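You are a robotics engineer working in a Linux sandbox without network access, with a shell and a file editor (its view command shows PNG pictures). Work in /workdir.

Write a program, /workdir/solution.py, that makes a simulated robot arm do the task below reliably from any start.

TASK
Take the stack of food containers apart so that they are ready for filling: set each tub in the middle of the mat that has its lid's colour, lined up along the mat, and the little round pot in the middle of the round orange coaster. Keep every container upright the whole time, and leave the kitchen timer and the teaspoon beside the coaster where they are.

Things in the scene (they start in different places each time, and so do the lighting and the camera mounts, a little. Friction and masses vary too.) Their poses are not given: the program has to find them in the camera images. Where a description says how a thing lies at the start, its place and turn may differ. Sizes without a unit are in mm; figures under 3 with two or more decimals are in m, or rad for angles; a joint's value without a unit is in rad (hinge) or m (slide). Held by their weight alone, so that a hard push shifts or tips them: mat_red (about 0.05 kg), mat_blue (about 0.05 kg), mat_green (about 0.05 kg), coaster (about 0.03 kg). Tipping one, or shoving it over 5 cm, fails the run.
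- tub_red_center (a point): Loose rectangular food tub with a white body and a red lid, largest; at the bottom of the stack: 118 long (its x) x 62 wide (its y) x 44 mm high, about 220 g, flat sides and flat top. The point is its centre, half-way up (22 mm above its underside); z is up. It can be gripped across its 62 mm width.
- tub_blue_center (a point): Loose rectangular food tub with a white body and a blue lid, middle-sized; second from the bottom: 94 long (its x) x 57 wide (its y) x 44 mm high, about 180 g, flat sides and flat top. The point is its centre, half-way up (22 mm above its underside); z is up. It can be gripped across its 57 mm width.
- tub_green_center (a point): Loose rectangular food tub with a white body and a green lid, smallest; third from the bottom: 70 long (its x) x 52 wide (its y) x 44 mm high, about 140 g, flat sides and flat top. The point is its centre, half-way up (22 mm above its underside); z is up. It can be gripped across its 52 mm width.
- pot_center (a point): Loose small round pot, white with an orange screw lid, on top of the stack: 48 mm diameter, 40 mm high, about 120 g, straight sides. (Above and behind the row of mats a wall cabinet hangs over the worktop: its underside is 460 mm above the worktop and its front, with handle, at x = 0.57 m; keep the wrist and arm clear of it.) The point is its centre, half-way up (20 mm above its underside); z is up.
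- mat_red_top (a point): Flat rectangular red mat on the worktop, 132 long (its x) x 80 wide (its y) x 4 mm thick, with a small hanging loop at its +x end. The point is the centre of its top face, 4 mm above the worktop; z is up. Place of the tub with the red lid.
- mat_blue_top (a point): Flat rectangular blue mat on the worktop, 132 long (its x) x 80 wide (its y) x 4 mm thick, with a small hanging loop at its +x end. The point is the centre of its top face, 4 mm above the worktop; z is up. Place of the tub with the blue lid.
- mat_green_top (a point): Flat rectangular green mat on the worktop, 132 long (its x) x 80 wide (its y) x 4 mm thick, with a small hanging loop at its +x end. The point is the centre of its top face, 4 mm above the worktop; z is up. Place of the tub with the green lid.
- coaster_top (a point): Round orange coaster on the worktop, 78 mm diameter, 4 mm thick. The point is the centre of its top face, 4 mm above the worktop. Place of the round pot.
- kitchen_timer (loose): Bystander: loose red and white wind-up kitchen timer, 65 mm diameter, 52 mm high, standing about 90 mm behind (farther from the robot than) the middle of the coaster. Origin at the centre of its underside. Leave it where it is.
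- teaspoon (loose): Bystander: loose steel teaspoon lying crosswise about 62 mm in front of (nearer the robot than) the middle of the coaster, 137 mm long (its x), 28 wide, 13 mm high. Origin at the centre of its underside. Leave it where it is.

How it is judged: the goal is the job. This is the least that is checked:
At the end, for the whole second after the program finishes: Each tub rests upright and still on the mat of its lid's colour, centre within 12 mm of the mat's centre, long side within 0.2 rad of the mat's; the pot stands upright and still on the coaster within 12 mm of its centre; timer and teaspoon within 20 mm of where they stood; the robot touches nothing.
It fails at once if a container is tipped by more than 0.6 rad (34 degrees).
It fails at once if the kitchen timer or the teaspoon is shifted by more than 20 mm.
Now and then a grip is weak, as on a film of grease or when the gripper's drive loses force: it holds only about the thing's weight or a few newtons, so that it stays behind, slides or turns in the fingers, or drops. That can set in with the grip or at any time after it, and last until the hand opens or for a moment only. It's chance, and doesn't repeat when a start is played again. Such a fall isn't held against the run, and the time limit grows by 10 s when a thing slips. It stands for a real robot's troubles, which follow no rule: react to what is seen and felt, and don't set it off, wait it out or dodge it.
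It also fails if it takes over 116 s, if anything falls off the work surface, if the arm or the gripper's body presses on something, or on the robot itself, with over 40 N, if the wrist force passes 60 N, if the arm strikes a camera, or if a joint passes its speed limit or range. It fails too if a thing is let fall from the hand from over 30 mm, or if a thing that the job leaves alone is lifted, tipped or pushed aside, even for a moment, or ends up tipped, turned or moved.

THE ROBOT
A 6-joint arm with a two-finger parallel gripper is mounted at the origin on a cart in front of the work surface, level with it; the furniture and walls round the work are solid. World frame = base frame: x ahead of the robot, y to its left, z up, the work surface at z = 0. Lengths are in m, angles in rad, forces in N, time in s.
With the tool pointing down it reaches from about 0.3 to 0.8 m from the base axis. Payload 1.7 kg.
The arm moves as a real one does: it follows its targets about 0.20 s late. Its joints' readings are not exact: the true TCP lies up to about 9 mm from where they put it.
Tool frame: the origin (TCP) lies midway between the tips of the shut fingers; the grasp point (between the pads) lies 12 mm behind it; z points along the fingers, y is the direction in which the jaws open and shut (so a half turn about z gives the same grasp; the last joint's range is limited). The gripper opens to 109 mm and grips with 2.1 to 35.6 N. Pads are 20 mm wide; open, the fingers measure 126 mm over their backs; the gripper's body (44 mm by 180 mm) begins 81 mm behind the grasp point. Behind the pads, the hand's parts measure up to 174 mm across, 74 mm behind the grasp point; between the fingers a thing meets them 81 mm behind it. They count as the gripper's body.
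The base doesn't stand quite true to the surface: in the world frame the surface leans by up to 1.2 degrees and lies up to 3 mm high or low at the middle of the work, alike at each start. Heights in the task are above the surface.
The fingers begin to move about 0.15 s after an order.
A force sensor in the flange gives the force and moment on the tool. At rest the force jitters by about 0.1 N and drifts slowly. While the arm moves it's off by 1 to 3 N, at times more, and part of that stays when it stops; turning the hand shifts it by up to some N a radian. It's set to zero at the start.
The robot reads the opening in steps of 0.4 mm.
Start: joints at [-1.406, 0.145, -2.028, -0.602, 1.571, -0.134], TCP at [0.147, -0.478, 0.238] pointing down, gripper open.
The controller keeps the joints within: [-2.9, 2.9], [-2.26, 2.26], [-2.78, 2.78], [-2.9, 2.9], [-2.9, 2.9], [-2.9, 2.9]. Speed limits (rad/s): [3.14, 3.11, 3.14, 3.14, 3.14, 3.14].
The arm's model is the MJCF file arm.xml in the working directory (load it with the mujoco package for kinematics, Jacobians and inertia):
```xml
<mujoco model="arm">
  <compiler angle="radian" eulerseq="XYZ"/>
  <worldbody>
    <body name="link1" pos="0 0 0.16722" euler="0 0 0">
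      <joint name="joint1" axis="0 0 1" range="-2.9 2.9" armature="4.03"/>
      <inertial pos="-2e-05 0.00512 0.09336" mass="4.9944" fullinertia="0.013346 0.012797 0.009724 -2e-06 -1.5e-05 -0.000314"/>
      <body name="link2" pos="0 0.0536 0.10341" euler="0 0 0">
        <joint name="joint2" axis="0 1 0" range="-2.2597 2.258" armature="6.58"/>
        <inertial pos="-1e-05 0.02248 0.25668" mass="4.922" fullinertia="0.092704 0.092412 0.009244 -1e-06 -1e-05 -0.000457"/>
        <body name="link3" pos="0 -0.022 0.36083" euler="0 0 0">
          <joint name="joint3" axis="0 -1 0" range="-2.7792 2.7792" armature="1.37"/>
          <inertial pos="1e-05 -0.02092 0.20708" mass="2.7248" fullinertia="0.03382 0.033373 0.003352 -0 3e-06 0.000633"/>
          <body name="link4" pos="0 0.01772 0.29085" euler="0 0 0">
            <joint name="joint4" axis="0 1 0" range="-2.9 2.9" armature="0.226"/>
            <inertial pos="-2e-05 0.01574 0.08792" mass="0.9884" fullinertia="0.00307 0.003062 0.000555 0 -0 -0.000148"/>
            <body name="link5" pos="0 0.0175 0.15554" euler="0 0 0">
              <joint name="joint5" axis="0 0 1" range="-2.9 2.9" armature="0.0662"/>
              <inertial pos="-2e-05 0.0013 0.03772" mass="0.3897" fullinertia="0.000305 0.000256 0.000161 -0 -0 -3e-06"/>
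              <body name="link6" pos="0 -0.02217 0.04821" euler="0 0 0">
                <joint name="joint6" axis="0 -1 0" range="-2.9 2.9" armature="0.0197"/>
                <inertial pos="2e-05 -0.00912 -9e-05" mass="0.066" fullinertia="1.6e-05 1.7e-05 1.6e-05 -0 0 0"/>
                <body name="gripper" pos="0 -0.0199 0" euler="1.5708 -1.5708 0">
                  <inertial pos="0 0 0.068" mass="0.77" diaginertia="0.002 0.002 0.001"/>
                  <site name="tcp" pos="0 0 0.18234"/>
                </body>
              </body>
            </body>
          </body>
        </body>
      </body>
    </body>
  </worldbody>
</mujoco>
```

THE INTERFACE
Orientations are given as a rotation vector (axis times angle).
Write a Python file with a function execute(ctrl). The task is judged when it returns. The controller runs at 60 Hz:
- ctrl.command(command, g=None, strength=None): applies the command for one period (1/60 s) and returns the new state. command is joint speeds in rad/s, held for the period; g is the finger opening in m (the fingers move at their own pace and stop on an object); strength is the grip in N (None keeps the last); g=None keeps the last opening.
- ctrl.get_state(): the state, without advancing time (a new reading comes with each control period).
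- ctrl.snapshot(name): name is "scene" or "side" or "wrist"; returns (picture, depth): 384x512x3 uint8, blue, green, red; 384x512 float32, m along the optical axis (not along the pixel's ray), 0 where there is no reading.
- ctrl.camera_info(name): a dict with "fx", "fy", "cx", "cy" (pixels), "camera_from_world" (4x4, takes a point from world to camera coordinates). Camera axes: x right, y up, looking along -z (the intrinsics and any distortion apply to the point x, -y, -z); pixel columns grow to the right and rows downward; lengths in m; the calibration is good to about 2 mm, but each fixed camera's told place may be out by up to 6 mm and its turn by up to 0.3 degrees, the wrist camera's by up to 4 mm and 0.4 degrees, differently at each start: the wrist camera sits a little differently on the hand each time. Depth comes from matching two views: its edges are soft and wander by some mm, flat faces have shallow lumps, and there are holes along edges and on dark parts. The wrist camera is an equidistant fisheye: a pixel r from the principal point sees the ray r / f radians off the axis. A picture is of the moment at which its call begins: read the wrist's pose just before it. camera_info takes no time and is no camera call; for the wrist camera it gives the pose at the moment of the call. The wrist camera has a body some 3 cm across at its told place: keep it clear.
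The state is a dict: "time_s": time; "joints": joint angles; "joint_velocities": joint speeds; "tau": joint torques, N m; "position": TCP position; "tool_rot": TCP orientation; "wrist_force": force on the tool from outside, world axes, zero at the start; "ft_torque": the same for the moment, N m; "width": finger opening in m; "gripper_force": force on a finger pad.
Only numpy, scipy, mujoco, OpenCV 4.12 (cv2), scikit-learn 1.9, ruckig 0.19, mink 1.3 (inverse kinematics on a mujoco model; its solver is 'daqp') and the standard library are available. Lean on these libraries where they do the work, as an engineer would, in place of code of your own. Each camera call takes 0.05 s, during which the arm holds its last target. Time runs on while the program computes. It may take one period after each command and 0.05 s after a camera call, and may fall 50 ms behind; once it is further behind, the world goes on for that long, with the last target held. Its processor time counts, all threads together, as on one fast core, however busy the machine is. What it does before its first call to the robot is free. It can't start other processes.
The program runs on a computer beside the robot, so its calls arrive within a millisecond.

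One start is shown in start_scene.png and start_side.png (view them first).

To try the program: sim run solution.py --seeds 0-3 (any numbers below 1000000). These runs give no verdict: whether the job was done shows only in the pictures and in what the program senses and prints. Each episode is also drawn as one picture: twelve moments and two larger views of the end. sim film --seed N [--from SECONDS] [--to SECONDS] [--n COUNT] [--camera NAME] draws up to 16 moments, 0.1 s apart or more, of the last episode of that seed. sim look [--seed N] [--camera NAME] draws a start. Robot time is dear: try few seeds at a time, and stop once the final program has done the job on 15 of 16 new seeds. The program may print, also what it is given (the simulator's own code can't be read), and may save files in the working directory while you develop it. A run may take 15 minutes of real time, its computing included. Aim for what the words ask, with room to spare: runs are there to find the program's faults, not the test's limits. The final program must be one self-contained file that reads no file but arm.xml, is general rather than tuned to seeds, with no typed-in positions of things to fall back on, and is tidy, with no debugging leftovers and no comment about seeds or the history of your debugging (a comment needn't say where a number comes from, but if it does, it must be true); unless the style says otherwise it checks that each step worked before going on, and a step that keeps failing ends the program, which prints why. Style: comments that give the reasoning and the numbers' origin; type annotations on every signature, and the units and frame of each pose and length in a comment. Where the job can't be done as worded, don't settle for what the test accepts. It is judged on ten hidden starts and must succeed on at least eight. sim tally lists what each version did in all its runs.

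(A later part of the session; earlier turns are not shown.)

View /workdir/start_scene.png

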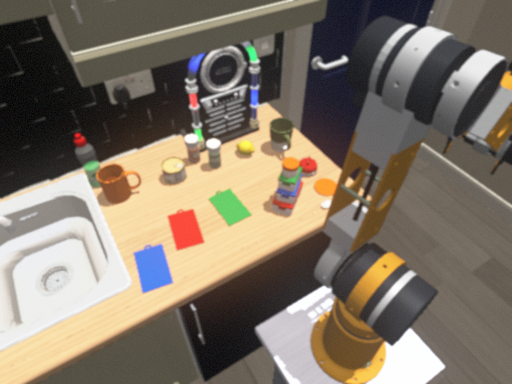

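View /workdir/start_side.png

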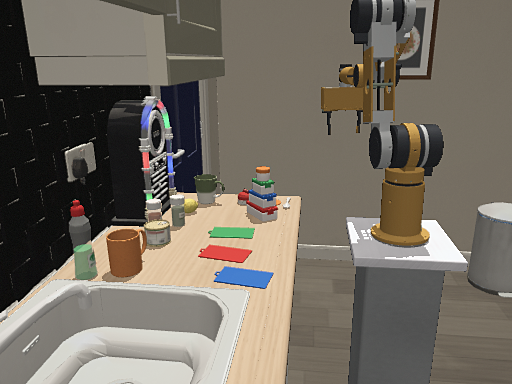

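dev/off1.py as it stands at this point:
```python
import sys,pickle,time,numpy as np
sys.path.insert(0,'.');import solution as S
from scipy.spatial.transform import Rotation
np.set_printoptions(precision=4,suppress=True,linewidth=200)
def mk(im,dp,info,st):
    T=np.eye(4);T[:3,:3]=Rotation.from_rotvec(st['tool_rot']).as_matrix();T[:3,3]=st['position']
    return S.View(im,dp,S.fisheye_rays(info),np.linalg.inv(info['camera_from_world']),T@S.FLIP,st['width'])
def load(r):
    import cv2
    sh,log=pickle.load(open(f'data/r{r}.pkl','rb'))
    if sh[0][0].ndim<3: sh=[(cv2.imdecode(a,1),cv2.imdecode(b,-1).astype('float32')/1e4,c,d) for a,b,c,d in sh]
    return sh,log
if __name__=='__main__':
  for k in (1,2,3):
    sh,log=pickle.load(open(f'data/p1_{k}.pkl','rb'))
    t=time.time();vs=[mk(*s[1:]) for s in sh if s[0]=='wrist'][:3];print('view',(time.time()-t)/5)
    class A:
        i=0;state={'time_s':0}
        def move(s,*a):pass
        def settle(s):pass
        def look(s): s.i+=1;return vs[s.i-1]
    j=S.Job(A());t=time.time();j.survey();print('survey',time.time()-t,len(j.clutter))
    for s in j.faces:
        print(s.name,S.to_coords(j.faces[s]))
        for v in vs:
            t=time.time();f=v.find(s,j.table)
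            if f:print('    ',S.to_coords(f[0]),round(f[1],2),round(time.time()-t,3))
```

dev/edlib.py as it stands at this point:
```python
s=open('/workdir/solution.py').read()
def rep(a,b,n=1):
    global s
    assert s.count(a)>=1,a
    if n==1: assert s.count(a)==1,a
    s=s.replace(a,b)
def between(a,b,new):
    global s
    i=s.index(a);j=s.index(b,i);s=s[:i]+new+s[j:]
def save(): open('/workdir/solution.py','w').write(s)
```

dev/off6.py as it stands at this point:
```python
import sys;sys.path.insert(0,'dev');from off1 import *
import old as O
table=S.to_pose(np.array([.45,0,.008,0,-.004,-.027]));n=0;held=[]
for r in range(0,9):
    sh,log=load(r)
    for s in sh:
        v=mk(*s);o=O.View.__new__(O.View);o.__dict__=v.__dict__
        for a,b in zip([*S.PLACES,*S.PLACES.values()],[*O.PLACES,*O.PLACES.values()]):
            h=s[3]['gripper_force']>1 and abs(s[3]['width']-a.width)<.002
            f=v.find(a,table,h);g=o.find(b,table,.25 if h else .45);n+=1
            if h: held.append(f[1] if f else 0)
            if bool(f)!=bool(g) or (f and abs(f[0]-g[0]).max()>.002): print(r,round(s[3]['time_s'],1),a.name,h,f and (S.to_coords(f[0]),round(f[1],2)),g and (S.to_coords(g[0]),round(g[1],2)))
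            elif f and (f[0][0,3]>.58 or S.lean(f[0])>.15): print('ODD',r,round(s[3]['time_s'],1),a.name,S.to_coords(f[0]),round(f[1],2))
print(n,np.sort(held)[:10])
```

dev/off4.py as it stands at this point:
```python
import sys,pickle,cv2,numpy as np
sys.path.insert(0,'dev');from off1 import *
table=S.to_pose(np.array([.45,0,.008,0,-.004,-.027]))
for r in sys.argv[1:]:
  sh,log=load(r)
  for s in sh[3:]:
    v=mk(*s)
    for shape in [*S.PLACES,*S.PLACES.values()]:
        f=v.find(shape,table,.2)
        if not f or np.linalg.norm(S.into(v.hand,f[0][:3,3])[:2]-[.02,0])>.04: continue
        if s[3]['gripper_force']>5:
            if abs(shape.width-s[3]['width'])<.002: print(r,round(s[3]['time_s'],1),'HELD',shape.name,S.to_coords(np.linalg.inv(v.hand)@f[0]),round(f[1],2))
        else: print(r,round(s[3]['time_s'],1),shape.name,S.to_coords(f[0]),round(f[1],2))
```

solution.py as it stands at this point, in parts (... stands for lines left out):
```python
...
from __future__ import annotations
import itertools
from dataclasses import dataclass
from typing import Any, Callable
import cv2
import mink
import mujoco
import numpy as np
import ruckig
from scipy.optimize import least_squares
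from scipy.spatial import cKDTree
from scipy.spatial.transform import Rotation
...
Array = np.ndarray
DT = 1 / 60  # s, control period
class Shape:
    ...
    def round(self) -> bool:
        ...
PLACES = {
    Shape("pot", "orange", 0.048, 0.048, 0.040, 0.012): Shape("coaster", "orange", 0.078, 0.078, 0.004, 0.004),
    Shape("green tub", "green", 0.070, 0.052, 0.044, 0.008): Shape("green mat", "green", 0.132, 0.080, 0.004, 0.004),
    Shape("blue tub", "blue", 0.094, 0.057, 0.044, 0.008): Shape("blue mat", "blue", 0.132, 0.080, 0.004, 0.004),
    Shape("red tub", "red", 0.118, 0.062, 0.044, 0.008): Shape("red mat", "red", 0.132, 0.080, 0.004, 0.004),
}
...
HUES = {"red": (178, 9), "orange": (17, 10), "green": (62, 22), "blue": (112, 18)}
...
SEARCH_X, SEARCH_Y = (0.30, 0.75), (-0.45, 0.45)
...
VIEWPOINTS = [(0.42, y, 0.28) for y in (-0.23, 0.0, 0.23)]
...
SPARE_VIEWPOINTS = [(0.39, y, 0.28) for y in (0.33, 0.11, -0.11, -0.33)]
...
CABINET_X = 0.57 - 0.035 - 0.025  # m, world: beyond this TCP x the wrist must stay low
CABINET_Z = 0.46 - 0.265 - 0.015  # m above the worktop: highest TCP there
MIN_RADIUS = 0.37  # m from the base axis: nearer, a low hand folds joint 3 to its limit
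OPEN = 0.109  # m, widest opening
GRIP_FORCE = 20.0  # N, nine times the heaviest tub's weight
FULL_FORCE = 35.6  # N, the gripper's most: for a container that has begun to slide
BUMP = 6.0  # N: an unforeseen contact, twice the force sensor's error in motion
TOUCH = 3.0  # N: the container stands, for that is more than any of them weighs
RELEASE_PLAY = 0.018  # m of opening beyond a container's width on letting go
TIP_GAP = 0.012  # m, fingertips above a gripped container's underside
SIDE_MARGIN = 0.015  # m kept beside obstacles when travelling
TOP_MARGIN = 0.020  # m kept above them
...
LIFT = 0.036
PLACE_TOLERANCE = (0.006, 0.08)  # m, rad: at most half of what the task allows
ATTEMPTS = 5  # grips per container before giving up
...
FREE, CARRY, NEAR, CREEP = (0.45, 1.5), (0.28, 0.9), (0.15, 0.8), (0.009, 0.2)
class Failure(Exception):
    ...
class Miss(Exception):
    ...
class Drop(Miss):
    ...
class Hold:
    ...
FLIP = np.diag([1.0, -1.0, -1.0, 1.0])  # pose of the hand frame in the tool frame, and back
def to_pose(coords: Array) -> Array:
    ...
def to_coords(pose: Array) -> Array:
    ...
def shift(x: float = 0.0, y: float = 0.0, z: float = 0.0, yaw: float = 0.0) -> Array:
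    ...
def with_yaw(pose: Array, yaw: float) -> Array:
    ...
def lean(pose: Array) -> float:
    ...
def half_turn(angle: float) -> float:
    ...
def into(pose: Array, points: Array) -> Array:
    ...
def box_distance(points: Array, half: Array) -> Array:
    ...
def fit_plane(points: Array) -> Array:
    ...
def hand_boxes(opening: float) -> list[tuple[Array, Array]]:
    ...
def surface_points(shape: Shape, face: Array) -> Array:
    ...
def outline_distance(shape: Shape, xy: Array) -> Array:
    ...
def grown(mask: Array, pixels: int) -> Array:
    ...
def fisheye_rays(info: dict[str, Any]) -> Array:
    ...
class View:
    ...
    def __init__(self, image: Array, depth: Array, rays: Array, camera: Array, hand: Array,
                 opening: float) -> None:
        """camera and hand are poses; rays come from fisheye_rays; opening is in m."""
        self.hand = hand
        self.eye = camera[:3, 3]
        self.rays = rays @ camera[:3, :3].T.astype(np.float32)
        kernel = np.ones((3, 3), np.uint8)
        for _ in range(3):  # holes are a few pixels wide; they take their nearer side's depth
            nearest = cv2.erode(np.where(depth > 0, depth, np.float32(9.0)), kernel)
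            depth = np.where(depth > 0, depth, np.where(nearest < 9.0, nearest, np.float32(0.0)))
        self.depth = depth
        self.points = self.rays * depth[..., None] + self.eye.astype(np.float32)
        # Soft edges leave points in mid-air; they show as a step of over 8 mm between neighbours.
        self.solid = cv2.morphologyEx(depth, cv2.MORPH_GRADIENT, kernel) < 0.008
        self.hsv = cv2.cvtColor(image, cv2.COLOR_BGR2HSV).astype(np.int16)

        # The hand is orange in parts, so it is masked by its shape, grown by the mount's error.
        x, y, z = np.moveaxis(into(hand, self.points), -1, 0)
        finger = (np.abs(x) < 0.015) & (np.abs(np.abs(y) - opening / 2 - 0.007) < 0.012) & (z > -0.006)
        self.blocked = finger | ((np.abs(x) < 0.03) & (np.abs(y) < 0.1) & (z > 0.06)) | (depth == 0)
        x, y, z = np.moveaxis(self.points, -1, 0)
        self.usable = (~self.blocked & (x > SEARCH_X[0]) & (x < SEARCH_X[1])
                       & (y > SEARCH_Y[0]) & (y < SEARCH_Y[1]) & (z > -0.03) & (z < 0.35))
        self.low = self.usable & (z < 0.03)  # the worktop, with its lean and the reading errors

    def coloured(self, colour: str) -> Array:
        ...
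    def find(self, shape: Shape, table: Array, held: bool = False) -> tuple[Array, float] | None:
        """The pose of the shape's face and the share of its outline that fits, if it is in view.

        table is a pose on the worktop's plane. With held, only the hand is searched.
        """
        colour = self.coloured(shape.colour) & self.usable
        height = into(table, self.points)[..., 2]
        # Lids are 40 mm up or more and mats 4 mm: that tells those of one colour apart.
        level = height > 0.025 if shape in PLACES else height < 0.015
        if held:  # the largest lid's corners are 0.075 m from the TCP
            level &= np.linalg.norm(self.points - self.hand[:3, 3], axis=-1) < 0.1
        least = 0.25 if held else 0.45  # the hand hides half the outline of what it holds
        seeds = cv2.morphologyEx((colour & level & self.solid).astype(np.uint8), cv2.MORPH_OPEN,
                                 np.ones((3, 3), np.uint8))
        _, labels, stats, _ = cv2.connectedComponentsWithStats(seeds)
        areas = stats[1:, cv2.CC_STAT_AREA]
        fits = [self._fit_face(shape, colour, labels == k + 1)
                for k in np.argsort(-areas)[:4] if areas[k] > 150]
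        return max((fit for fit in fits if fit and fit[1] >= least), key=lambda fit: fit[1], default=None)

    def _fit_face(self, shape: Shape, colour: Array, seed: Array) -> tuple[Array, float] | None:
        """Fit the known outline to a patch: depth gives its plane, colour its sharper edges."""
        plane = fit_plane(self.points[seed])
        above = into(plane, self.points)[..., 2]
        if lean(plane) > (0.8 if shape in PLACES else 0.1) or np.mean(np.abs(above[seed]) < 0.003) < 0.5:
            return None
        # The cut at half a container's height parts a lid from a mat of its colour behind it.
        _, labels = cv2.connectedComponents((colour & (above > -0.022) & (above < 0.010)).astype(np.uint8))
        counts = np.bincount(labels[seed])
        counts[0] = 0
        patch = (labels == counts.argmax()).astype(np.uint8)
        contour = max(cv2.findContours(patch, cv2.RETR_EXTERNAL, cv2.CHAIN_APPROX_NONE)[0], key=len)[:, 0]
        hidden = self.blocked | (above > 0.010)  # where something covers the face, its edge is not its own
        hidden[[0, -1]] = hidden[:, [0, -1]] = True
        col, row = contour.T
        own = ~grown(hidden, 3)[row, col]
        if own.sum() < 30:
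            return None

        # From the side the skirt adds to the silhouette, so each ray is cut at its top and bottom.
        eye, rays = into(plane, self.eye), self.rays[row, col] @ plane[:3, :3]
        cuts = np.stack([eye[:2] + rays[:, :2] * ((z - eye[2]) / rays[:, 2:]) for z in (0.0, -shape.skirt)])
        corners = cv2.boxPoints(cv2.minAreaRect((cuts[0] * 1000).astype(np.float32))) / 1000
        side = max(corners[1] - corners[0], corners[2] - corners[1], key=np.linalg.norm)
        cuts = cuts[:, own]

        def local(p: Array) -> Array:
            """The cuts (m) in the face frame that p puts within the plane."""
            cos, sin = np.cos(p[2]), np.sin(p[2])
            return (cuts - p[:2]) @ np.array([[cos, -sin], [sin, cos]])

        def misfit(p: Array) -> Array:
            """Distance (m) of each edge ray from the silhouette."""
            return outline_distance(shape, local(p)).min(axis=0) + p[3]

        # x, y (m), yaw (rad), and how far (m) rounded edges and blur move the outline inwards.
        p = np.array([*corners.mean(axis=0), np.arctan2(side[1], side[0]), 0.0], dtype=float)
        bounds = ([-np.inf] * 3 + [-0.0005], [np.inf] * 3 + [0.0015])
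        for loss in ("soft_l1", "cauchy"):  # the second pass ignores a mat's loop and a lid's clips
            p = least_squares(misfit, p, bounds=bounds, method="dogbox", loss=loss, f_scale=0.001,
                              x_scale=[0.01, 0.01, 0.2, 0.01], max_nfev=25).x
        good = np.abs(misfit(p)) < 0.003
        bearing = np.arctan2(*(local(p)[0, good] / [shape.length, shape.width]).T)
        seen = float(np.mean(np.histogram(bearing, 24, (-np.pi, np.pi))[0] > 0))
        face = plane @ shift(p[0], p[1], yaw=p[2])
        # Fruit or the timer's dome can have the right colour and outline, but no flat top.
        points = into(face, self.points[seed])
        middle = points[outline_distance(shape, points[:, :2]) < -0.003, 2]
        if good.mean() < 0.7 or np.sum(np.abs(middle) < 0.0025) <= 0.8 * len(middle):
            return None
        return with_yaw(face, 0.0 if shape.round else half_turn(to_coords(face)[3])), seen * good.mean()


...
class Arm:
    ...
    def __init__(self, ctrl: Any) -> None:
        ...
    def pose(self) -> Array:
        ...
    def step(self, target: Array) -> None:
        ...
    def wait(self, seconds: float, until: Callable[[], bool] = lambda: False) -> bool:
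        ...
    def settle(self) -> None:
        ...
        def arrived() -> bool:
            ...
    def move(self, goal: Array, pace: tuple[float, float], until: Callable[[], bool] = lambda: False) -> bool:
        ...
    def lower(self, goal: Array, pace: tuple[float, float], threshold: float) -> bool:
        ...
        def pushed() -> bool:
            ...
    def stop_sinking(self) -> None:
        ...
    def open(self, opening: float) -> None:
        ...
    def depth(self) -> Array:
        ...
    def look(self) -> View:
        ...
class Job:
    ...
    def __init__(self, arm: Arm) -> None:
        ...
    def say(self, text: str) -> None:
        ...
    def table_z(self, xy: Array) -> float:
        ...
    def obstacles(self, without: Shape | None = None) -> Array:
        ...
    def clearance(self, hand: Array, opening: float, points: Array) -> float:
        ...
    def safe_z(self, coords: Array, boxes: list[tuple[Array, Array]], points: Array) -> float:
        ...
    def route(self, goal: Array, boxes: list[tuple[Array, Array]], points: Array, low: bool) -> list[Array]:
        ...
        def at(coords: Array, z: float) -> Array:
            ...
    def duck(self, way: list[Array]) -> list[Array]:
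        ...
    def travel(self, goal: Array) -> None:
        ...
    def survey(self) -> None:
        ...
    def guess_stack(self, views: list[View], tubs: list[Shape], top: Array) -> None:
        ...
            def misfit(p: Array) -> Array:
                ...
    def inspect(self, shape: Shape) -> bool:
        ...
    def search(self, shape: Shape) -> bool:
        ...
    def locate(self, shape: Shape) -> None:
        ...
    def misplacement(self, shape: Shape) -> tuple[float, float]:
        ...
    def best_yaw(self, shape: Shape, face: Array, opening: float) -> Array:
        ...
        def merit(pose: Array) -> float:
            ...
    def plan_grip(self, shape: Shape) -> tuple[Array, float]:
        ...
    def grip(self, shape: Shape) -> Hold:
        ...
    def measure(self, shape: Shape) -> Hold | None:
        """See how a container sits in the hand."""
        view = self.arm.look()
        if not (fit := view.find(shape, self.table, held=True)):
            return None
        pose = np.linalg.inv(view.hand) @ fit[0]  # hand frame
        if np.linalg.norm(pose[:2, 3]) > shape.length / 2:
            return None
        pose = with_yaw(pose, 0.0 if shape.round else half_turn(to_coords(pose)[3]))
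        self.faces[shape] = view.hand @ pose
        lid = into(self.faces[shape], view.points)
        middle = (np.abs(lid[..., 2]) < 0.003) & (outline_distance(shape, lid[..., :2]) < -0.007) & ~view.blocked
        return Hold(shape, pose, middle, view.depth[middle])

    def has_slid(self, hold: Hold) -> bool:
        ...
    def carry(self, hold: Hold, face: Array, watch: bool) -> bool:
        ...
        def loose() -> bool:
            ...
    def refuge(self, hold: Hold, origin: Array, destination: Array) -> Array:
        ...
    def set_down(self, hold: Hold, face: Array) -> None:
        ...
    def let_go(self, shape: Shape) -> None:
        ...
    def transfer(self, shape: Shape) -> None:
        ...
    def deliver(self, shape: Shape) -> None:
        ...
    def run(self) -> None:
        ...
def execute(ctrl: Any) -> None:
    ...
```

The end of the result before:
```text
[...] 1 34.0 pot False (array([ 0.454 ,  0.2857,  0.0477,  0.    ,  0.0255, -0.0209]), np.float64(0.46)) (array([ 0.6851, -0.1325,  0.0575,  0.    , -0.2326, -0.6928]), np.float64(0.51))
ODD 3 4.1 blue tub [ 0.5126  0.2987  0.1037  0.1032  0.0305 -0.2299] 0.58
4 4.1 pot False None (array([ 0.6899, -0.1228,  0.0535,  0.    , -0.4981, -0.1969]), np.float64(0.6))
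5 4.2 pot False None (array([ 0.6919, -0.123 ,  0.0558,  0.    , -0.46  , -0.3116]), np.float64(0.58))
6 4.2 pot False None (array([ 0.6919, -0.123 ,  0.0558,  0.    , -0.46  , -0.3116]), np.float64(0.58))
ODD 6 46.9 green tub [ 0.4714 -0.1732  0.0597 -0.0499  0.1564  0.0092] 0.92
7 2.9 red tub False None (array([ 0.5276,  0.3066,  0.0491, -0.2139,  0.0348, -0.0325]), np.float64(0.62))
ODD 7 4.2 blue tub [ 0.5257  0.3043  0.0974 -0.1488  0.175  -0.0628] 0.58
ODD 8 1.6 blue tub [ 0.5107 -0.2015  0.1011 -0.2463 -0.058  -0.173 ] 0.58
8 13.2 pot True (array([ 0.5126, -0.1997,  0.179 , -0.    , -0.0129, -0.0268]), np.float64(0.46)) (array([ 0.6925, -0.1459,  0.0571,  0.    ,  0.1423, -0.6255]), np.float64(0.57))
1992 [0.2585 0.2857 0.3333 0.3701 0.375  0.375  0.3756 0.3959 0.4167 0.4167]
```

```bash
cd /workdir; cat > dev/off7.py <<'E'
import sys,cv2;sys.path.insert(0,'dev');from off1 import *
table=S.to_pose(np.array([.45,0,.008,0,-.004,-.027]));L=[]
for r in range(0,9):
    sh,log=load(r)
    for s in sh:
        for a in S.PLACES:
            if s[3]['gripper_force']>1 and abs(s[3]['width']-a.width)<.002:
                v=mk(*s);f=v.find(a,table,True);L.append((f[1],r,s,a,v,f))
L.sort(key=lambda x:x[0]);ims=[]
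for q,r,s,a,v,f in L[:6]:
    print(round(q,2),r,round(s[3]['time_s'],1),a.name,S.to_coords(np.linalg.inv(v.hand)@f[0]))
    e=S.into(f[0],v.eye);ry=v.rays@f[0][:3,:3];xy=e[:2]+ry[...,:2]*(-e[2]/ry[...,2:])
    im=s[0].copy();im[S.grown(v.blocked,3)]//=2;im[abs(S.outline_distance(a,xy))<.0003]=255
    ims.append(cv2.resize(im[130:320,160:350],(570,570),interpolation=0))
cv2.imwrite('pics/m.png',np.vstack([np.hstack(ims[:3]),np.hstack(ims[3:])]))
E
python dev/off7.py
```

View /workdir/pics/m.png

```text
0.26 3 26.5 green tub [-0.0004  0.0034  0.0308 -0.0027  0.0099  0.0159]
0.29 7 26.2 green tub [ 0.0027 -0.0035  0.0312  0.1132  0.0002  0.0204]
0.33 3 40.1 blue tub [-0.0001  0.0034  0.0309  0.0054  0.0006  0.0126]
0.37 3 32.1 green tub [-0.0002  0.0035  0.0308 -0.0024  0.0091  0.0162]
0.38 7 14.2 pot [-0.0005 -0.0006  0.0264  0.      0.0021  0.008 ]
0.38 7 18.7 pot [-0.0005 -0.0004  0.0264 -0.0009  0.002   0.0065]
```

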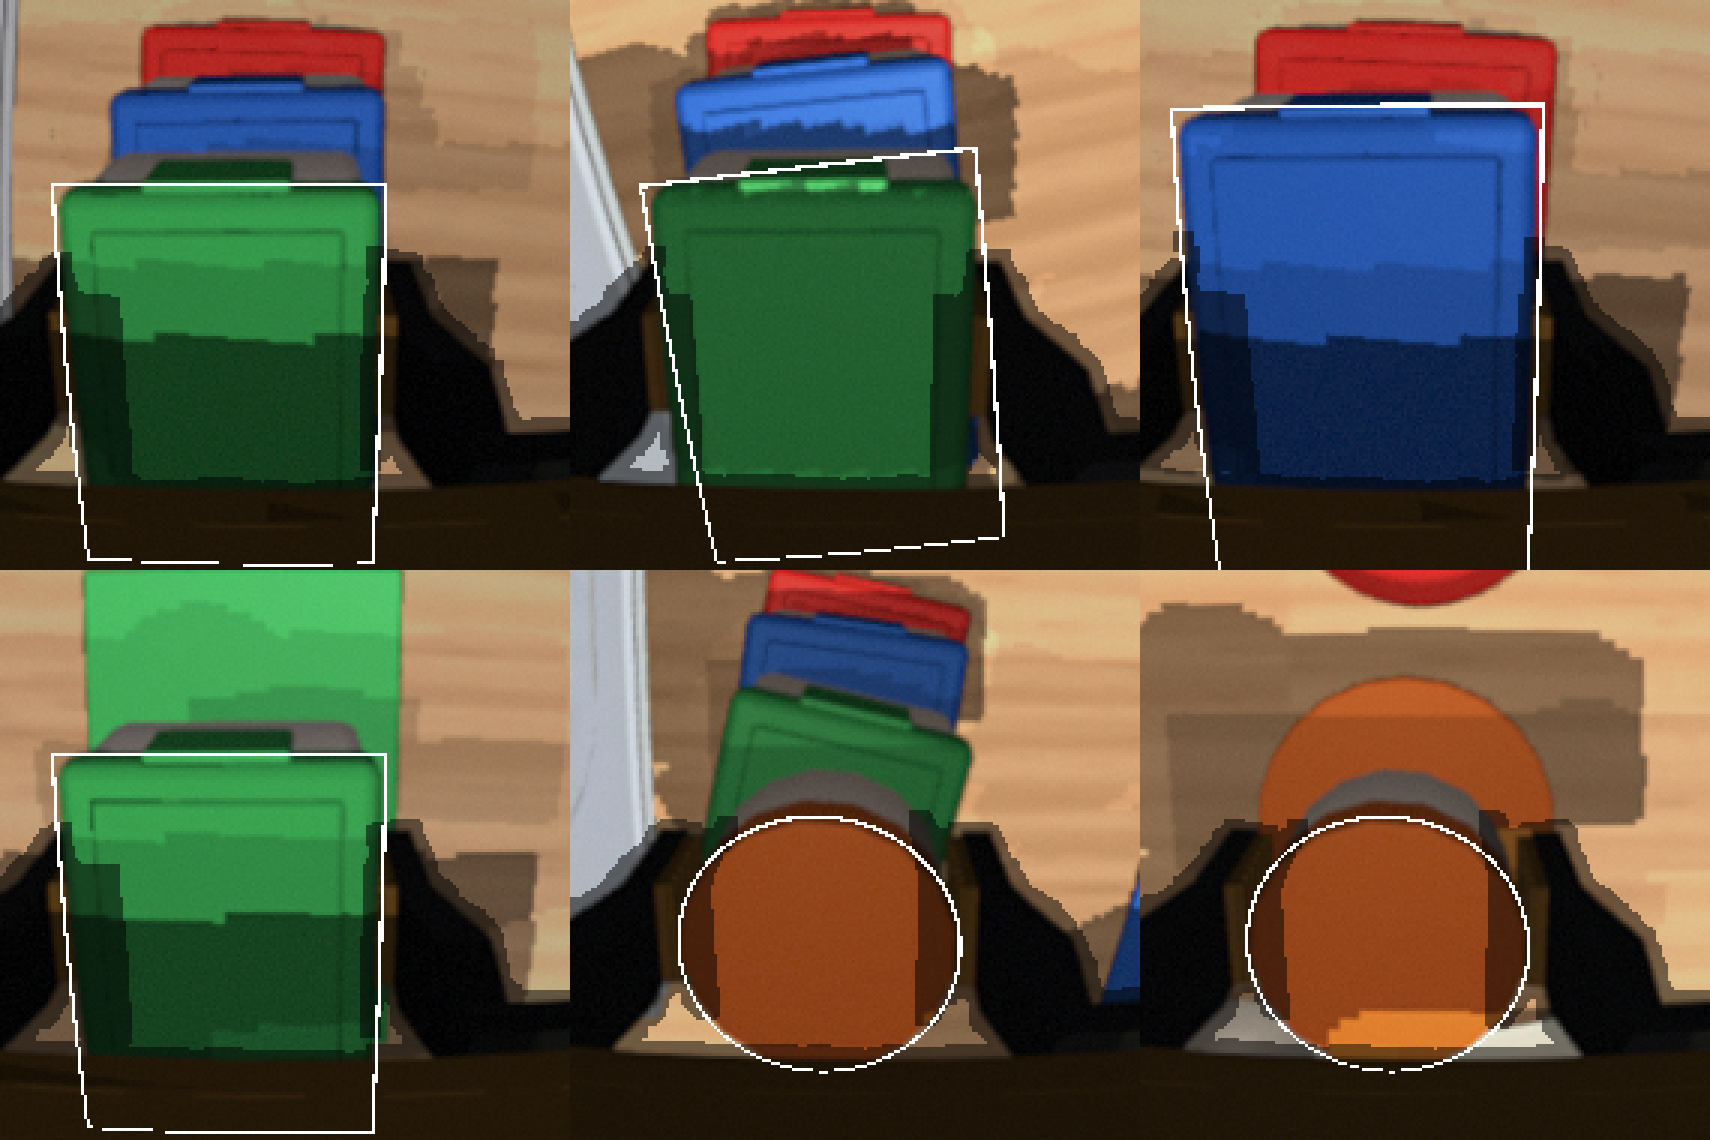

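```bash
cd /workdir; python - <<'E'
import sys,re;sys.path.insert(0,'dev')
from edlib import *
between('        # The hand is orange in parts','        self.low = ','''        # The hand is masked by its shape, grown by the error of the camera's mount.
        x, y, z = np.moveaxis(into(hand, self.points), -1, 0)
        self.fingers = (np.abs(x) < 0.015) & (np.abs(np.abs(y) - opening / 2 - 0.007) < 0.012) & (z > -0.006)
        self.blocked = ((np.abs(x) < 0.03) & (np.abs(y) < 0.1) & (z > 0.06)) | (depth == 0)
        x, y, z = np.moveaxis(self.points, -1, 0)
        self.in_reach = ((x > SEARCH_X[0]) & (x < SEARCH_X[1]) & (y > SEARCH_Y[0]) & (y < SEARCH_Y[1])
                         & (z > -0.03) & (z < 0.35))
        self.usable = self.in_reach & ~self.blocked & ~self.fingers
''')
rep('''        colour = self.coloured(shape.colour) & self.usable
''','''        # The pads are orange. For other colours the fingers' mask would only hide a held lid's edges.
        masked = self.blocked | self.fingers if shape.colour == "orange" else self.blocked
        colour = self.coloured(shape.colour) & self.in_reach & ~masked
''')
rep('self._fit_face(shape, colour, labels == k + 1)','self._fit_face(shape, colour, masked, labels == k + 1)')
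rep('''colour: Array, seed: Array) -> tuple[Array, float] | None:
        """Fit the known outline to a patch: depth gives its plane, colour its sharper edges."""''','''colour: Array, masked: Array, seed: Array) -> tuple[Array, float] | None:
        """Fit the known outline to the patch around seed: depth gives its plane, colour its sharper edges."""''')
rep('hidden = self.blocked | (above','hidden = masked | (above')
rep('least = 0.25 if held else 0.45  # the hand hides half the outline of what it holds','least = 0.15 if held else 0.45  # the hand hides up to two thirds of the outline of what it holds')
rep(' < -0.007) & ~view.blocked',' < -0.007) & ~view.fingers')
save()
E
python dev/off6.py | grep -v -e ODD -e 'pot False'; python dev/off7.py; python dev/off4.py 2 3 4 7 2>&1 | grep HELD
```

View /workdir/pics/m.png

```text
0 26.4 green tub True (array([ 0.4164, -0.3059,  0.1605, -0.3651, -0.0049, -0.019 ]), np.float64(0.73)) (array([ 0.4167, -0.306 ,  0.1605, -0.3665, -0.0027, -0.0205]), np.float64(0.52))
0 30.2 green tub True (array([ 0.4596,  0.1413,  0.0759, -0.1265, -0.0042, -0.0286]), np.float64(0.73)) (array([ 0.46  ,  0.1412,  0.076 , -0.1268, -0.0002, -0.028 ]), np.float64(0.54))
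0 37.8 blue tub True (array([ 0.4145, -0.3041,  0.0969, -0.3648, -0.0065, -0.0208]), np.float64(0.75)) (array([ 0.4147, -0.3041,  0.0969, -0.3654, -0.0026, -0.0217]), np.float64(0.6))
0 38.5 blue tub True (array([ 0.4137, -0.3032,  0.1157, -0.3659, -0.0081, -0.0215]), np.float64(0.75)) (array([ 0.4139, -0.3033,  0.1157, -0.3671, -0.0037, -0.0209]), np.float64(0.59))
0 42.3 blue tub True (array([ 0.4094, -0.2997,  0.0966, -0.3522, -0.0053, -0.0234]), np.float64(0.75)) (array([ 0.4097, -0.2998,  0.0967, -0.3531, -0.002 , -0.023 ]), np.float64(0.59))
0 47.0 blue tub True (array([ 0.4102, -0.2965,  0.1155, -0.3647, -0.0063, -0.0221]), np.float64(0.75)) (array([ 0.4104, -0.2966,  0.1156, -0.3661, -0.0029, -0.0215]), np.float64(0.6))
0 49.4 blue tub True (array([ 0.4323, -0.1461,  0.0779,  0.063 , -0.0125, -0.0319]), np.float64(0.75)) (array([ 0.4325, -0.1461,  0.0779,  0.0628, -0.0098, -0.0328]), np.float64(0.6))
0 55.6 red tub True (array([ 0.4163, -0.3039,  0.0527, -0.3792, -0.0076, -0.0239]), np.float64(0.62)) (array([ 0.4166, -0.3039,  0.0527, -0.3807, -0.0038, -0.0253]), np.float64(0.54))
0 56.3 red tub True (array([ 0.4173, -0.3049,  0.0728, -0.3781, -0.0111, -0.0271]), np.float64(0.62)) (array([ 0.4176, -0.3049,  0.0728, -0.3798, -0.0054, -0.0281]), np.float64(0.54))
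1 25.4 green tub True (array([ 0.5188,  0.0142,  0.1397, -0.1197, -0.0058, -0.0184]), np.float64(0.71)) None
1 29.4 green tub True (array([ 0.5187,  0.0135,  0.1397, -0.1153, -0.0069, -0.0179]), np.float64(0.7)) None
1 30.1 green tub True (array([ 0.5185,  0.0135,  0.1591, -0.1122, -0.0057, -0.0211]), np.float64(0.65)) None
1 34.0 green tub True (array([ 0.5162,  0.0081,  0.1396, -0.0522, -0.0056, -0.0203]), np.float64(0.7)) None
1 34.6 green tub True (array([ 0.516 ,  0.0081,  0.1591, -0.052 , -0.0071, -0.0192]), np.float64(0.69)) None
1 38.0 green tub True (array([ 0.4076, -0.2933,  0.0763,  0.0566, -0.017 , -0.0333]), np.float64(0.7)) None
1 45.3 blue tub True (array([ 0.5199,  0.0166,  0.0956, -0.0485, -0.0038, -0.0228]), np.float64(0.75)) (array([ 0.5201,  0.0165,  0.0956, -0.0476, -0.0052, -0.0248]), np.float64(0.47))
1 54.7 red tub True (array([ 0.5255,  0.0158,  0.0715, -0.129 , -0.0031, -0.0294]), np.float64(0.67)) (array([ 0.5256,  0.0157,  0.0715, -0.1284, -0.0054, -0.0297]), np.float64(0.45))
1 56.4 red tub True (array([ 0.4337,  0.14  ,  0.0748, -0.1745, -0.0048, -0.0333]), np.float64(0.67)) (array([ 0.4339,  0.1399,  0.0749, -0.1736, -0.0076, -0.0328]), np.float64(0.45))
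2 27.3 green tub True (array([ 0.4494,  0.0362,  0.1391,  0.7728, -0.0052, -0.0178]), np.float64(0.7)) (array([ 0.4495,  0.0365,  0.1391,  0.7722, -0.0016, -0.0146]), np.float64(0.53))
2 31.4 green tub True (array([ 0.5019, -0.2573,  0.097 ,  0.0197, -0.0123, -0.0367]), np.float64(0.67)) (array([ 0.5046, -0.2572,  0.0972,  0.0196, -0.0094, -0.0372]), np.float64(0.55))
2 38.7 blue tub True (array([ 0.4488,  0.0324,  0.0948,  0.8359, -0.0058, -0.0262]), np.float64(0.75)) (array([ 0.4489,  0.0326,  0.0948,  0.8338, -0.0019, -0.0224]), np.float64(0.6))
3 26.5 green tub True (array([ 0.5152,  0.3024,  0.1385,  0.1036,  0.0046, -0.0132]), np.float64(0.63)) (array([ 0.5156,  0.3025,  0.1386,  0.0974,  0.0108, -0.0096]), np.float64(0.44))
3 32.1 green tub True (array([ 0.4579, -0.2476,  0.0986,  0.0592, -0.0164, -0.0336]), np.float64(0.66)) (array([ 0.4584, -0.2476,  0.0987,  0.0584, -0.0106, -0.0309]), np.float64(0.46))
3 40.1 blue tub True (array([ 0.5145,  0.3038,  0.0944,  0.1107,  0.005 , -0.0201]), np.float64(0.67)) (array([ 0.5147,  0.3039,  0.0945,  0.1058,  0.007 , -0.0178]), np.float64(0.48))
3 43.5 blue tub True (array([ 0.4177,  0.1412,  0.0917, -0.1548, -0.0031, -0.0377]), np.float64(0.67)) (array([ 0.418 ,  0.1413,  0.0917, -0.1614,  0.0025, -0.0358]), np.float64(0.52))
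3 49.8 red tub True (array([ 0.514 ,  0.3038,  0.0502,  0.0677,  0.0057, -0.0244]), np.float64(0.62)) (array([ 0.5142,  0.304 ,  0.0503,  0.064 ,  0.0096, -0.0231]), np.float64(0.53))
3 54.0 red tub True (array([ 0.5059, -0.1345,  0.0994,  0.0043, -0.0074, -0.0314]), np.float64(0.58)) (array([ 0.5061, -0.1343,  0.0995,  0.0006, -0.0064, -0.0295]), np.float64(0.49))
4 35.4 green tub True (array([ 0.4659,  0.0429,  0.0932, -0.108 , -0.005 , -0.0325]), np.float64(0.75)) (array([ 0.4665,  0.0428,  0.0932, -0.1061,  0.0019, -0.032 ]), np.float64(0.56))
4 42.5 blue tub True (array([ 0.4709, -0.1302,  0.0965,  0.1681, -0.0064, -0.0217]), np.float64(0.75)) (array([ 0.4712, -0.1301,  0.0966,  0.1674, -0.0042, -0.0209]), np.float64(0.57))
4 51.2 blue tub True (array([ 0.4525,  0.14  ,  0.0542,  0.029 ,  0.0029, -0.0187]), np.float64(0.75)) (array([ 0.4529,  0.14  ,  0.0542,  0.0297,  0.0055, -0.018 ]), np.float64(0.57))
4 53.3 blue tub True (array([ 0.4386,  0.2877,  0.0921, -0.1431,  0.0065, -0.0279]), np.float64(0.75)) (array([ 0.439 ,  0.2876,  0.0921, -0.1431,  0.0088, -0.0291]), np.float64(0.56))
6 37.7 green tub True (array([ 0.4362, -0.292 ,  0.1428,  0.078 , -0.0059, -0.0148]), np.float64(0.71)) None
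6 38.3 green tub False (array([ 0.4341, -0.2904,  0.1428,  0.0664, -0.0102, -0.0193]), np.float64(0.95)) (array([ 0.4341, -0.2906,  0.1428,  0.0655, -0.0063, -0.0202]), np.float64(0.76))
6 38.4 green tub False (array([ 0.4339, -0.2904,  0.1428,  0.0658, -0.0101, -0.0215]), np.float64(0.92)) (array([ 0.434 , -0.2906,  0.1428,  0.0654, -0.0054, -0.0212]), np.float64(0.78))
6 43.6 green tub True (array([ 0.4369, -0.295 ,  0.1428,  0.0898, -0.0084, -0.0126]), np.float64(0.72)) None
6 51.8 green tub True (array([ 0.4737, -0.172 ,  0.058 , -0.1112, -0.002 , -0.0164]), np.float64(0.75)) None
6 53.7 green tub True (array([ 0.4446, -0.1431,  0.0971,  0.1813, -0.0105, -0.0354]), np.float64(0.74)) None
6 68.1 blue tub True (array([ 0.4374, -0.2938,  0.0987,  0.0251, -0.0094, -0.0196]), np.float64(0.75)) (array([ 0.4376, -0.2939,  0.0987,  0.0256, -0.007 , -0.0189]), np.float64(0.46))
7 2.9 red tub False None (array([ 0.5276,  0.3066,  0.0491, -0.2139,  0.0348, -0.0325]), np.float64(0.62))
7 26.2 green tub True (array([ 0.5231,  0.3074,  0.1377, -0.2413,  0.0057, -0.0108]), np.float64(0.6)) None
7 37.6 green tub True (array([ 0.5442,  0.2175,  0.0499, -0.0178,  0.003 , -0.0245]), np.float64(1.0)) (array([ 0.5442,  0.2175,  0.05  , -0.0178,  0.0007, -0.0223]), np.float64(0.62))
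7 42.0 green tub True (array([ 0.4509, -0.1303,  0.091 ,  0.1301, -0.0083, -0.0359]), np.float64(0.98)) (array([ 0.4509, -0.1302,  0.0911,  0.1317, -0.0111, -0.033 ]), np.float64(0.62))
7 53.4 blue tub True (array([ 0.5263,  0.3057,  0.0937, -0.1436,  0.0022, -0.0189]), np.float64(0.67)) (array([ 0.5267,  0.3056,  0.0938, -0.1451,  0.0035, -0.0162]), np.float64(0.39))
7 62.0 blue tub True (array([ 0.4698,  0.2093,  0.048 , -0.2712,  0.0036, -0.0213]), np.float64(0.67)) (array([ 0.4702,  0.2092,  0.0481, -0.2717,  0.0031, -0.0152]), np.float64(0.38))
7 63.9 blue tub True (array([ 0.4287,  0.1244,  0.0895, -0.0656,  0.0009, -0.0343]), np.float64(0.67)) (array([ 0.429 ,  0.1244,  0.0895, -0.0673, -0.0025, -0.0343]), np.float64(0.39))
1992 [0.375  0.375  0.4167 0.4583 0.4583 0.5    0.5417 0.5417 0.5417 0.5417]
0.38 7 14.2 pot [-0.0005 -0.0006  0.0264  0.      0.0021  0.008 ]
0.38 7 18.7 pot [-0.0005 -0.0004  0.0264 -0.0009  0.002   0.0065]
0.42 3 14.2 pot [-0.001   0.0035  0.0267 -0.1963  0.0051  0.0052]
0.46 3 19.0 pot [-0.001   0.0034  0.0267 -0.001   0.0004  0.0072]
0.46 8 13.2 pot [-0.0004  0.0012  0.0263 -0.0001 -0.0006  0.001 ]
0.5 1 14.7 pot [-0.0002 -0.      0.0266  0.     -0.0021  0.0082]
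2 14.8 HELD pot [-0.0031  0.0031  0.0259 -0.7854  0.004   0.0143] 0.58
2 19.7 HELD pot [-0.003   0.003   0.0258  0.5892  0.0029  0.0121] 0.62
2 27.3 HELD green tub [-0.0004  0.0028  0.0303  0.0016  0.0048  0.0127] 0.7
2 31.4 HELD green tub [-0.0005  0.0027  0.0302  0.0037  0.004   0.0121] 0.67
2 38.7 HELD blue tub [-0.0002  0.0028  0.0303  0.0023 -0.0018  0.0073] 0.75
2 42.7 HELD blue tub [-0.0001  0.0028  0.0303  0.0006  0.0017  0.0065] 0.75
2 49.4 HELD red tub [-0.0004  0.0027  0.03    0.0034  0.0046  0.005 ] 0.67
2 51.8 HELD red tub [-0.0001  0.0028  0.03    0.0031  0.005   0.007 ] 0.67
3 14.2 HELD pot [-0.001   0.0035  0.0267 -0.1963  0.0051  0.0052] 0.42
3 19.0 HELD pot [-0.001   0.0034  0.0267 -0.001   0.0004  0.0072] 0.46
3 26.5 HELD green tub [-0.0003  0.0033  0.0307  0.0092  0.0034  0.013 ] 0.63
3 32.1 HELD green tub [-0.0002  0.0032  0.0307  0.0125  0.0032  0.0137] 0.66
3 40.1 HELD blue tub [-0.0002  0.0033  0.0308  0.0084 -0.0016  0.0105] 0.67
3 43.5 HELD blue tub [-0.0002  0.0032  0.0308  0.0142 -0.0024  0.0097] 0.67
3 49.8 HELD red tub [-0.0008  0.0033  0.0304  0.006   0.0011  0.0088] 0.62
3 54.0 HELD red tub [-0.0006  0.0033  0.0305  0.006   0.0011  0.0093] 0.58
4 14.6 HELD pot [-0.0008  0.0016  0.0265 -0.1964  0.0005  0.0039] 0.54
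4 14.8 HELD pot [-0.0008  0.0014  0.0266 -0.1963  0.0013  0.0054] 0.58
4 14.8 HELD pot [-0.0008  0.0015  0.0266 -0.1963  0.0031  0.004 ] 0.54
4 20.6 HELD pot [-0.0003  0.0014  0.0269 -0.1964  0.0006  0.0073] 0.58
4 24.5 HELD pot [-0.0001  0.0015  0.0268  0.3923  0.0072  0.0068] 0.54
4 31.7 HELD green tub [ 0.0001  0.0011  0.0308 -0.0017  0.0056  0.0073] 0.68
4 35.4 HELD green tub [ 0.0001  0.0011  0.0308 -0.0075  0.0025  0.0077] 0.75
4 42.5 HELD blue tub [ 0.0002  0.0011  0.031  -0.0053  0.0019  0.0064] 0.75
4 44.3 HELD blue tub [ 0.0004  0.0012  0.0271 -0.006   0.0063  0.0199] 0.75
4 45.9 HELD blue tub [ 0.0005  0.0011  0.0271 -0.0053  0.0048  0.0191] 0.75
4 51.2 HELD blue tub [-0.0002  0.0011  0.0304 -0.0038 -0.0016  0.0106] 0.75
4 53.3 HELD blue tub [-0.0002  0.0011  0.0304 -0.0084  0.0001  0.0102] 0.75
4 60.1 HELD red tub [ 0.      0.0012  0.0307 -0.0023  0.0035  0.0074] 0.67
4 63.7 HELD red tub [ 0.0001  0.0011  0.0307 -0.001   0.004   0.0063] 0.67
7 14.2 HELD pot [-0.0005 -0.0006  0.0264  0.      0.0021  0.008 ] 0.38
7 18.7 HELD pot [-0.0005 -0.0004  0.0264 -0.0009  0.002   0.0065] 0.38
7 26.2 HELD green tub [ 0.0001 -0.0007  0.0312  0.0036  0.0012  0.0167] 0.6
7 37.6 HELD green tub [ 0.0122 -0.0005  0.0207  0.0044  0.0023  0.0014] 1.0
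7 42.0 HELD green tub [ 0.012  -0.0006  0.0207  0.0064  0.0013  0.0008] 0.98
7 53.4 HELD blue tub [-0.0001 -0.0006  0.0312  0.003  -0.0018  0.011 ] 0.67
7 62.0 HELD blue tub [-0.0003 -0.0006  0.0309  0.0043 -0.0007  0.0102] 0.67
7 63.9 HELD blue tub [-0.0003 -0.0006  0.031   0.0043  0.001   0.0132] 0.67
7 77.5 HELD red tub [ 0.0002 -0.0006  0.031   0.0012 -0.0011  0.0074] 0.67
```

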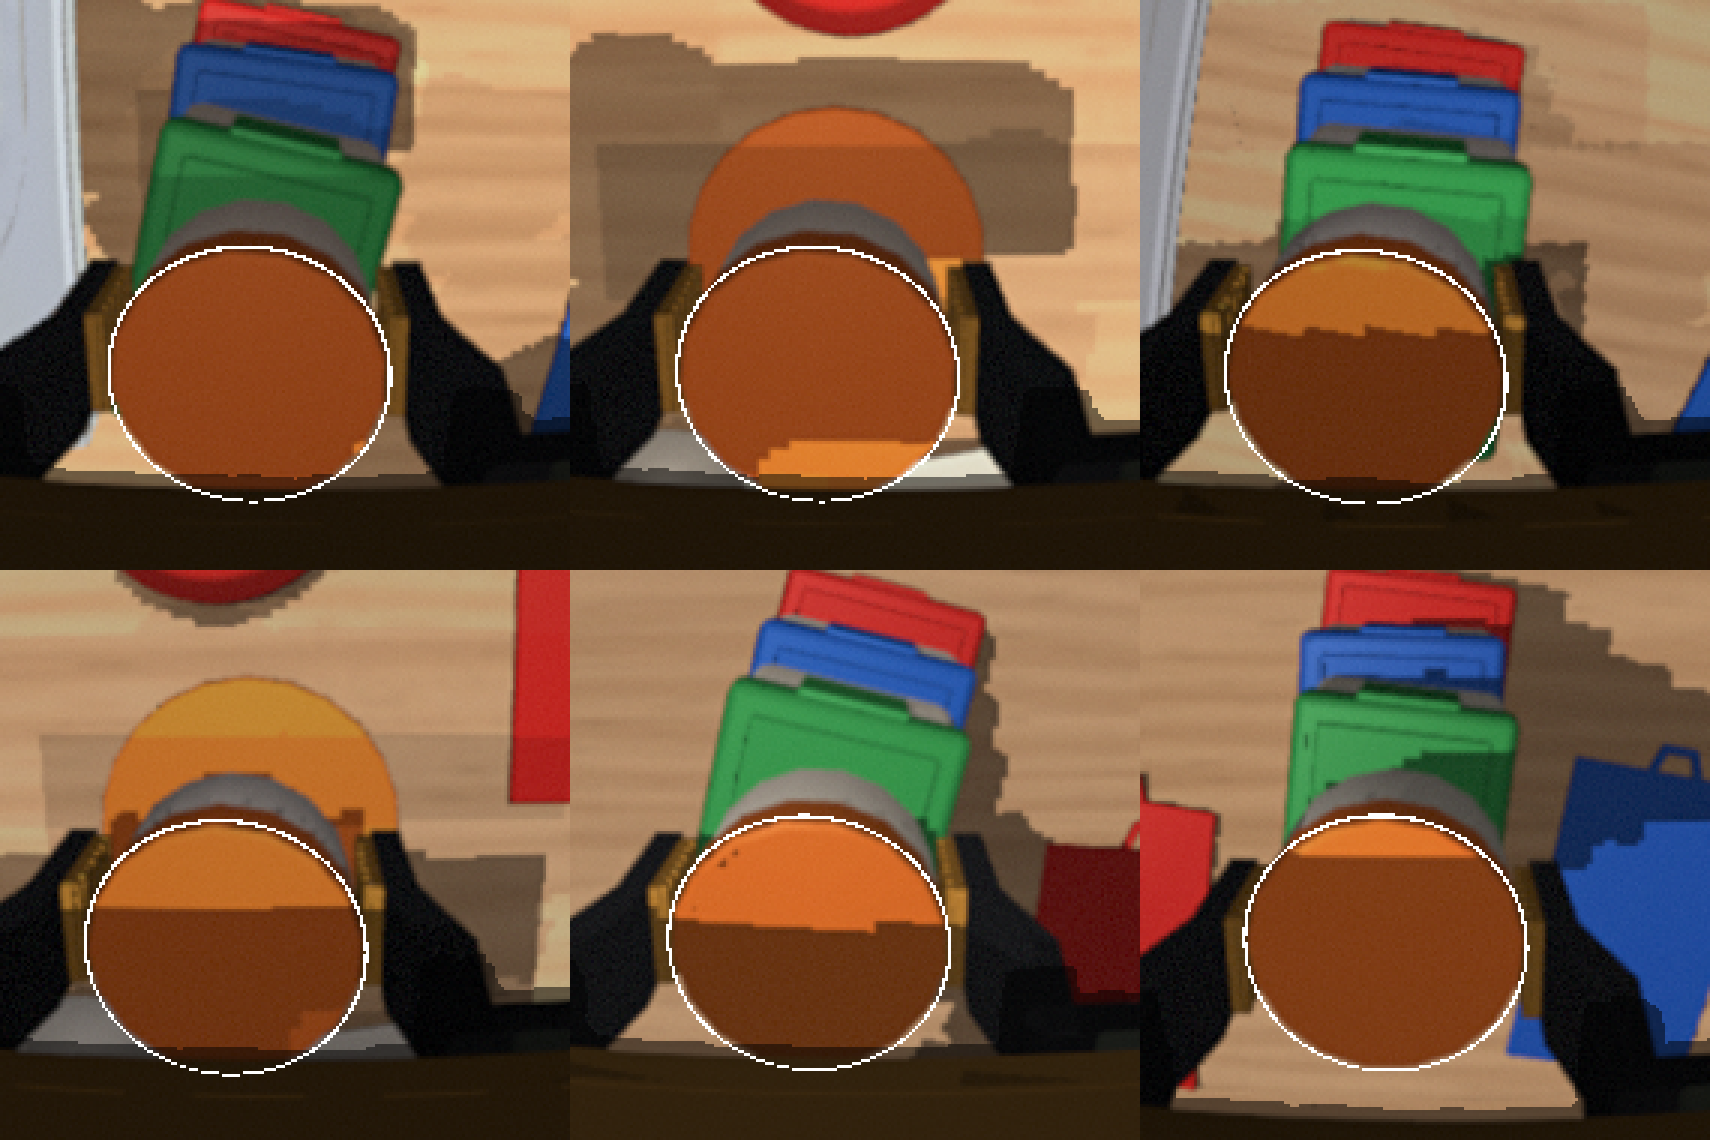

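```bash
cd /workdir; awk 'length>120{print FILENAME": "FNR": "length}' solution.py; sim run solution.py --seeds 102 | grep -v drawn; sim run solution.py --seeds 200-204
```

```text
seed 102: ran (55.93 s, 0.3 s of it while the program computed)
  peaks (forces smoothed over 0.04 s; joint_speed as a share of its limit): {'wrist_N': 10.12, 'joint_speed': 0.42}
  printed:
      21.2 s  pot: in place, 1.6 mm and 0.001 rad off
      34.2 s  green tub: in place, 1.3 mm and 0.013 rad off
      46.0 s  blue tub: in place, 1.2 mm and 0.007 rad off
      54.6 s  red tub: in place, 1.8 mm and 0.004 rad off
      54.6 s  done
1 run
seed 200: ran (55.91 s, 0.19 s of it while the program computed)
  peaks (forces smoothed over 0.04 s; joint_speed as a share of its limit): {'wrist_N': 9.51, 'joint_speed': 0.46}
  printed:
      22.4 s  pot: in place, 2.2 mm and 0.007 rad off
      35.1 s  green tub: in place, 2.7 mm and 0.001 rad off
      46.1 s  blue tub: in place, 1.5 mm and 0.002 rad off
      54.6 s  red tub: in place, 1.3 mm and 0.004 rad off
      54.6 s  done
seed 201: ran (69.7 s, 0.25 s of it while the program computed)
  peaks (forces smoothed over 0.04 s; joint_speed as a share of its limit): {'wrist_N': 11.63, 'joint_speed': 0.62}
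  printed:
      22.7 s  pot: in place, 2.3 mm and 0.005 rad off
      27.0 s  green tub: the grip is weak, putting it down to grip afresh
      41.0 s  green tub: in place, 1.2 mm and 0.006 rad off
      52.7 s  blue tub: in place, 1.9 mm and 0.005 rad off
      56.5 s  red tub: the grip is weak, putting it down to grip afresh
      68.3 s  red tub: in place, 1.2 mm and 0.003 rad off
      68.3 s  done
seed 202: ran (56.3 s, 0.22 s of it while the program computed)
  peaks (forces smoothed over 0.04 s; joint_speed as a share of its limit): {'wrist_N': 9.17, 'joint_speed': 0.46}
  printed:
      24.4 s  pot: in place, 1.8 mm and 0.001 rad off
      36.6 s  green tub: in place, 1.2 mm and 0.012 rad off
      46.5 s  blue tub: in place, 1.4 mm and 0.002 rad off
      55.0 s  red tub: in place, 1.4 mm and 0.002 rad off
      55.0 s  done
seed 203: ran (60.18 s, 0.38 s of it while the program computed)
  peaks (forces smoothed over 0.04 s; joint_speed as a share of its limit): {'wrist_N': 8.4, 'joint_speed': 0.48}
  printed:
      22.4 s  pot: in place, 2.0 mm and 0.001 rad off
      33.7 s  green tub: in place, 1.7 mm and 0.006 rad off
      46.1 s  blue tub: in place, 1.9 mm and 0.002 rad off
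      58.8 s  red tub: in place, 1.1 mm and 0.004 rad off
      58.8 s  done
seed 204: ran (58.93 s, 0.29 s of it while the program computed)
  peaks (forces smoothed over 0.04 s; joint_speed as a share of its limit): {'wrist_N': 8.3, 'joint_speed': 0.66}
  printed:
      22.3 s  pot: in place, 1.8 mm and 0.005 rad off
      34.5 s  green tub: in place, 1.5 mm and 0.005 rad off
      45.7 s  blue tub: in place, 1.3 mm and 0.002 rad off
      57.5 s  red tub: in place, 4.9 mm and 0.061 rad off
      57.5 s  done
seed 200 drawn, picture: /workdir/pics/film_27_200.png
seed 201 drawn, picture: /workdir/pics/film_27_201.png
seed 202 drawn, picture: /workdir/pics/film_27_202.png
seed 203 drawn, picture: /workdir/pics/film_27_203.png
seed 204 drawn, picture: /workdir/pics/film_27_204.png
5 run
```

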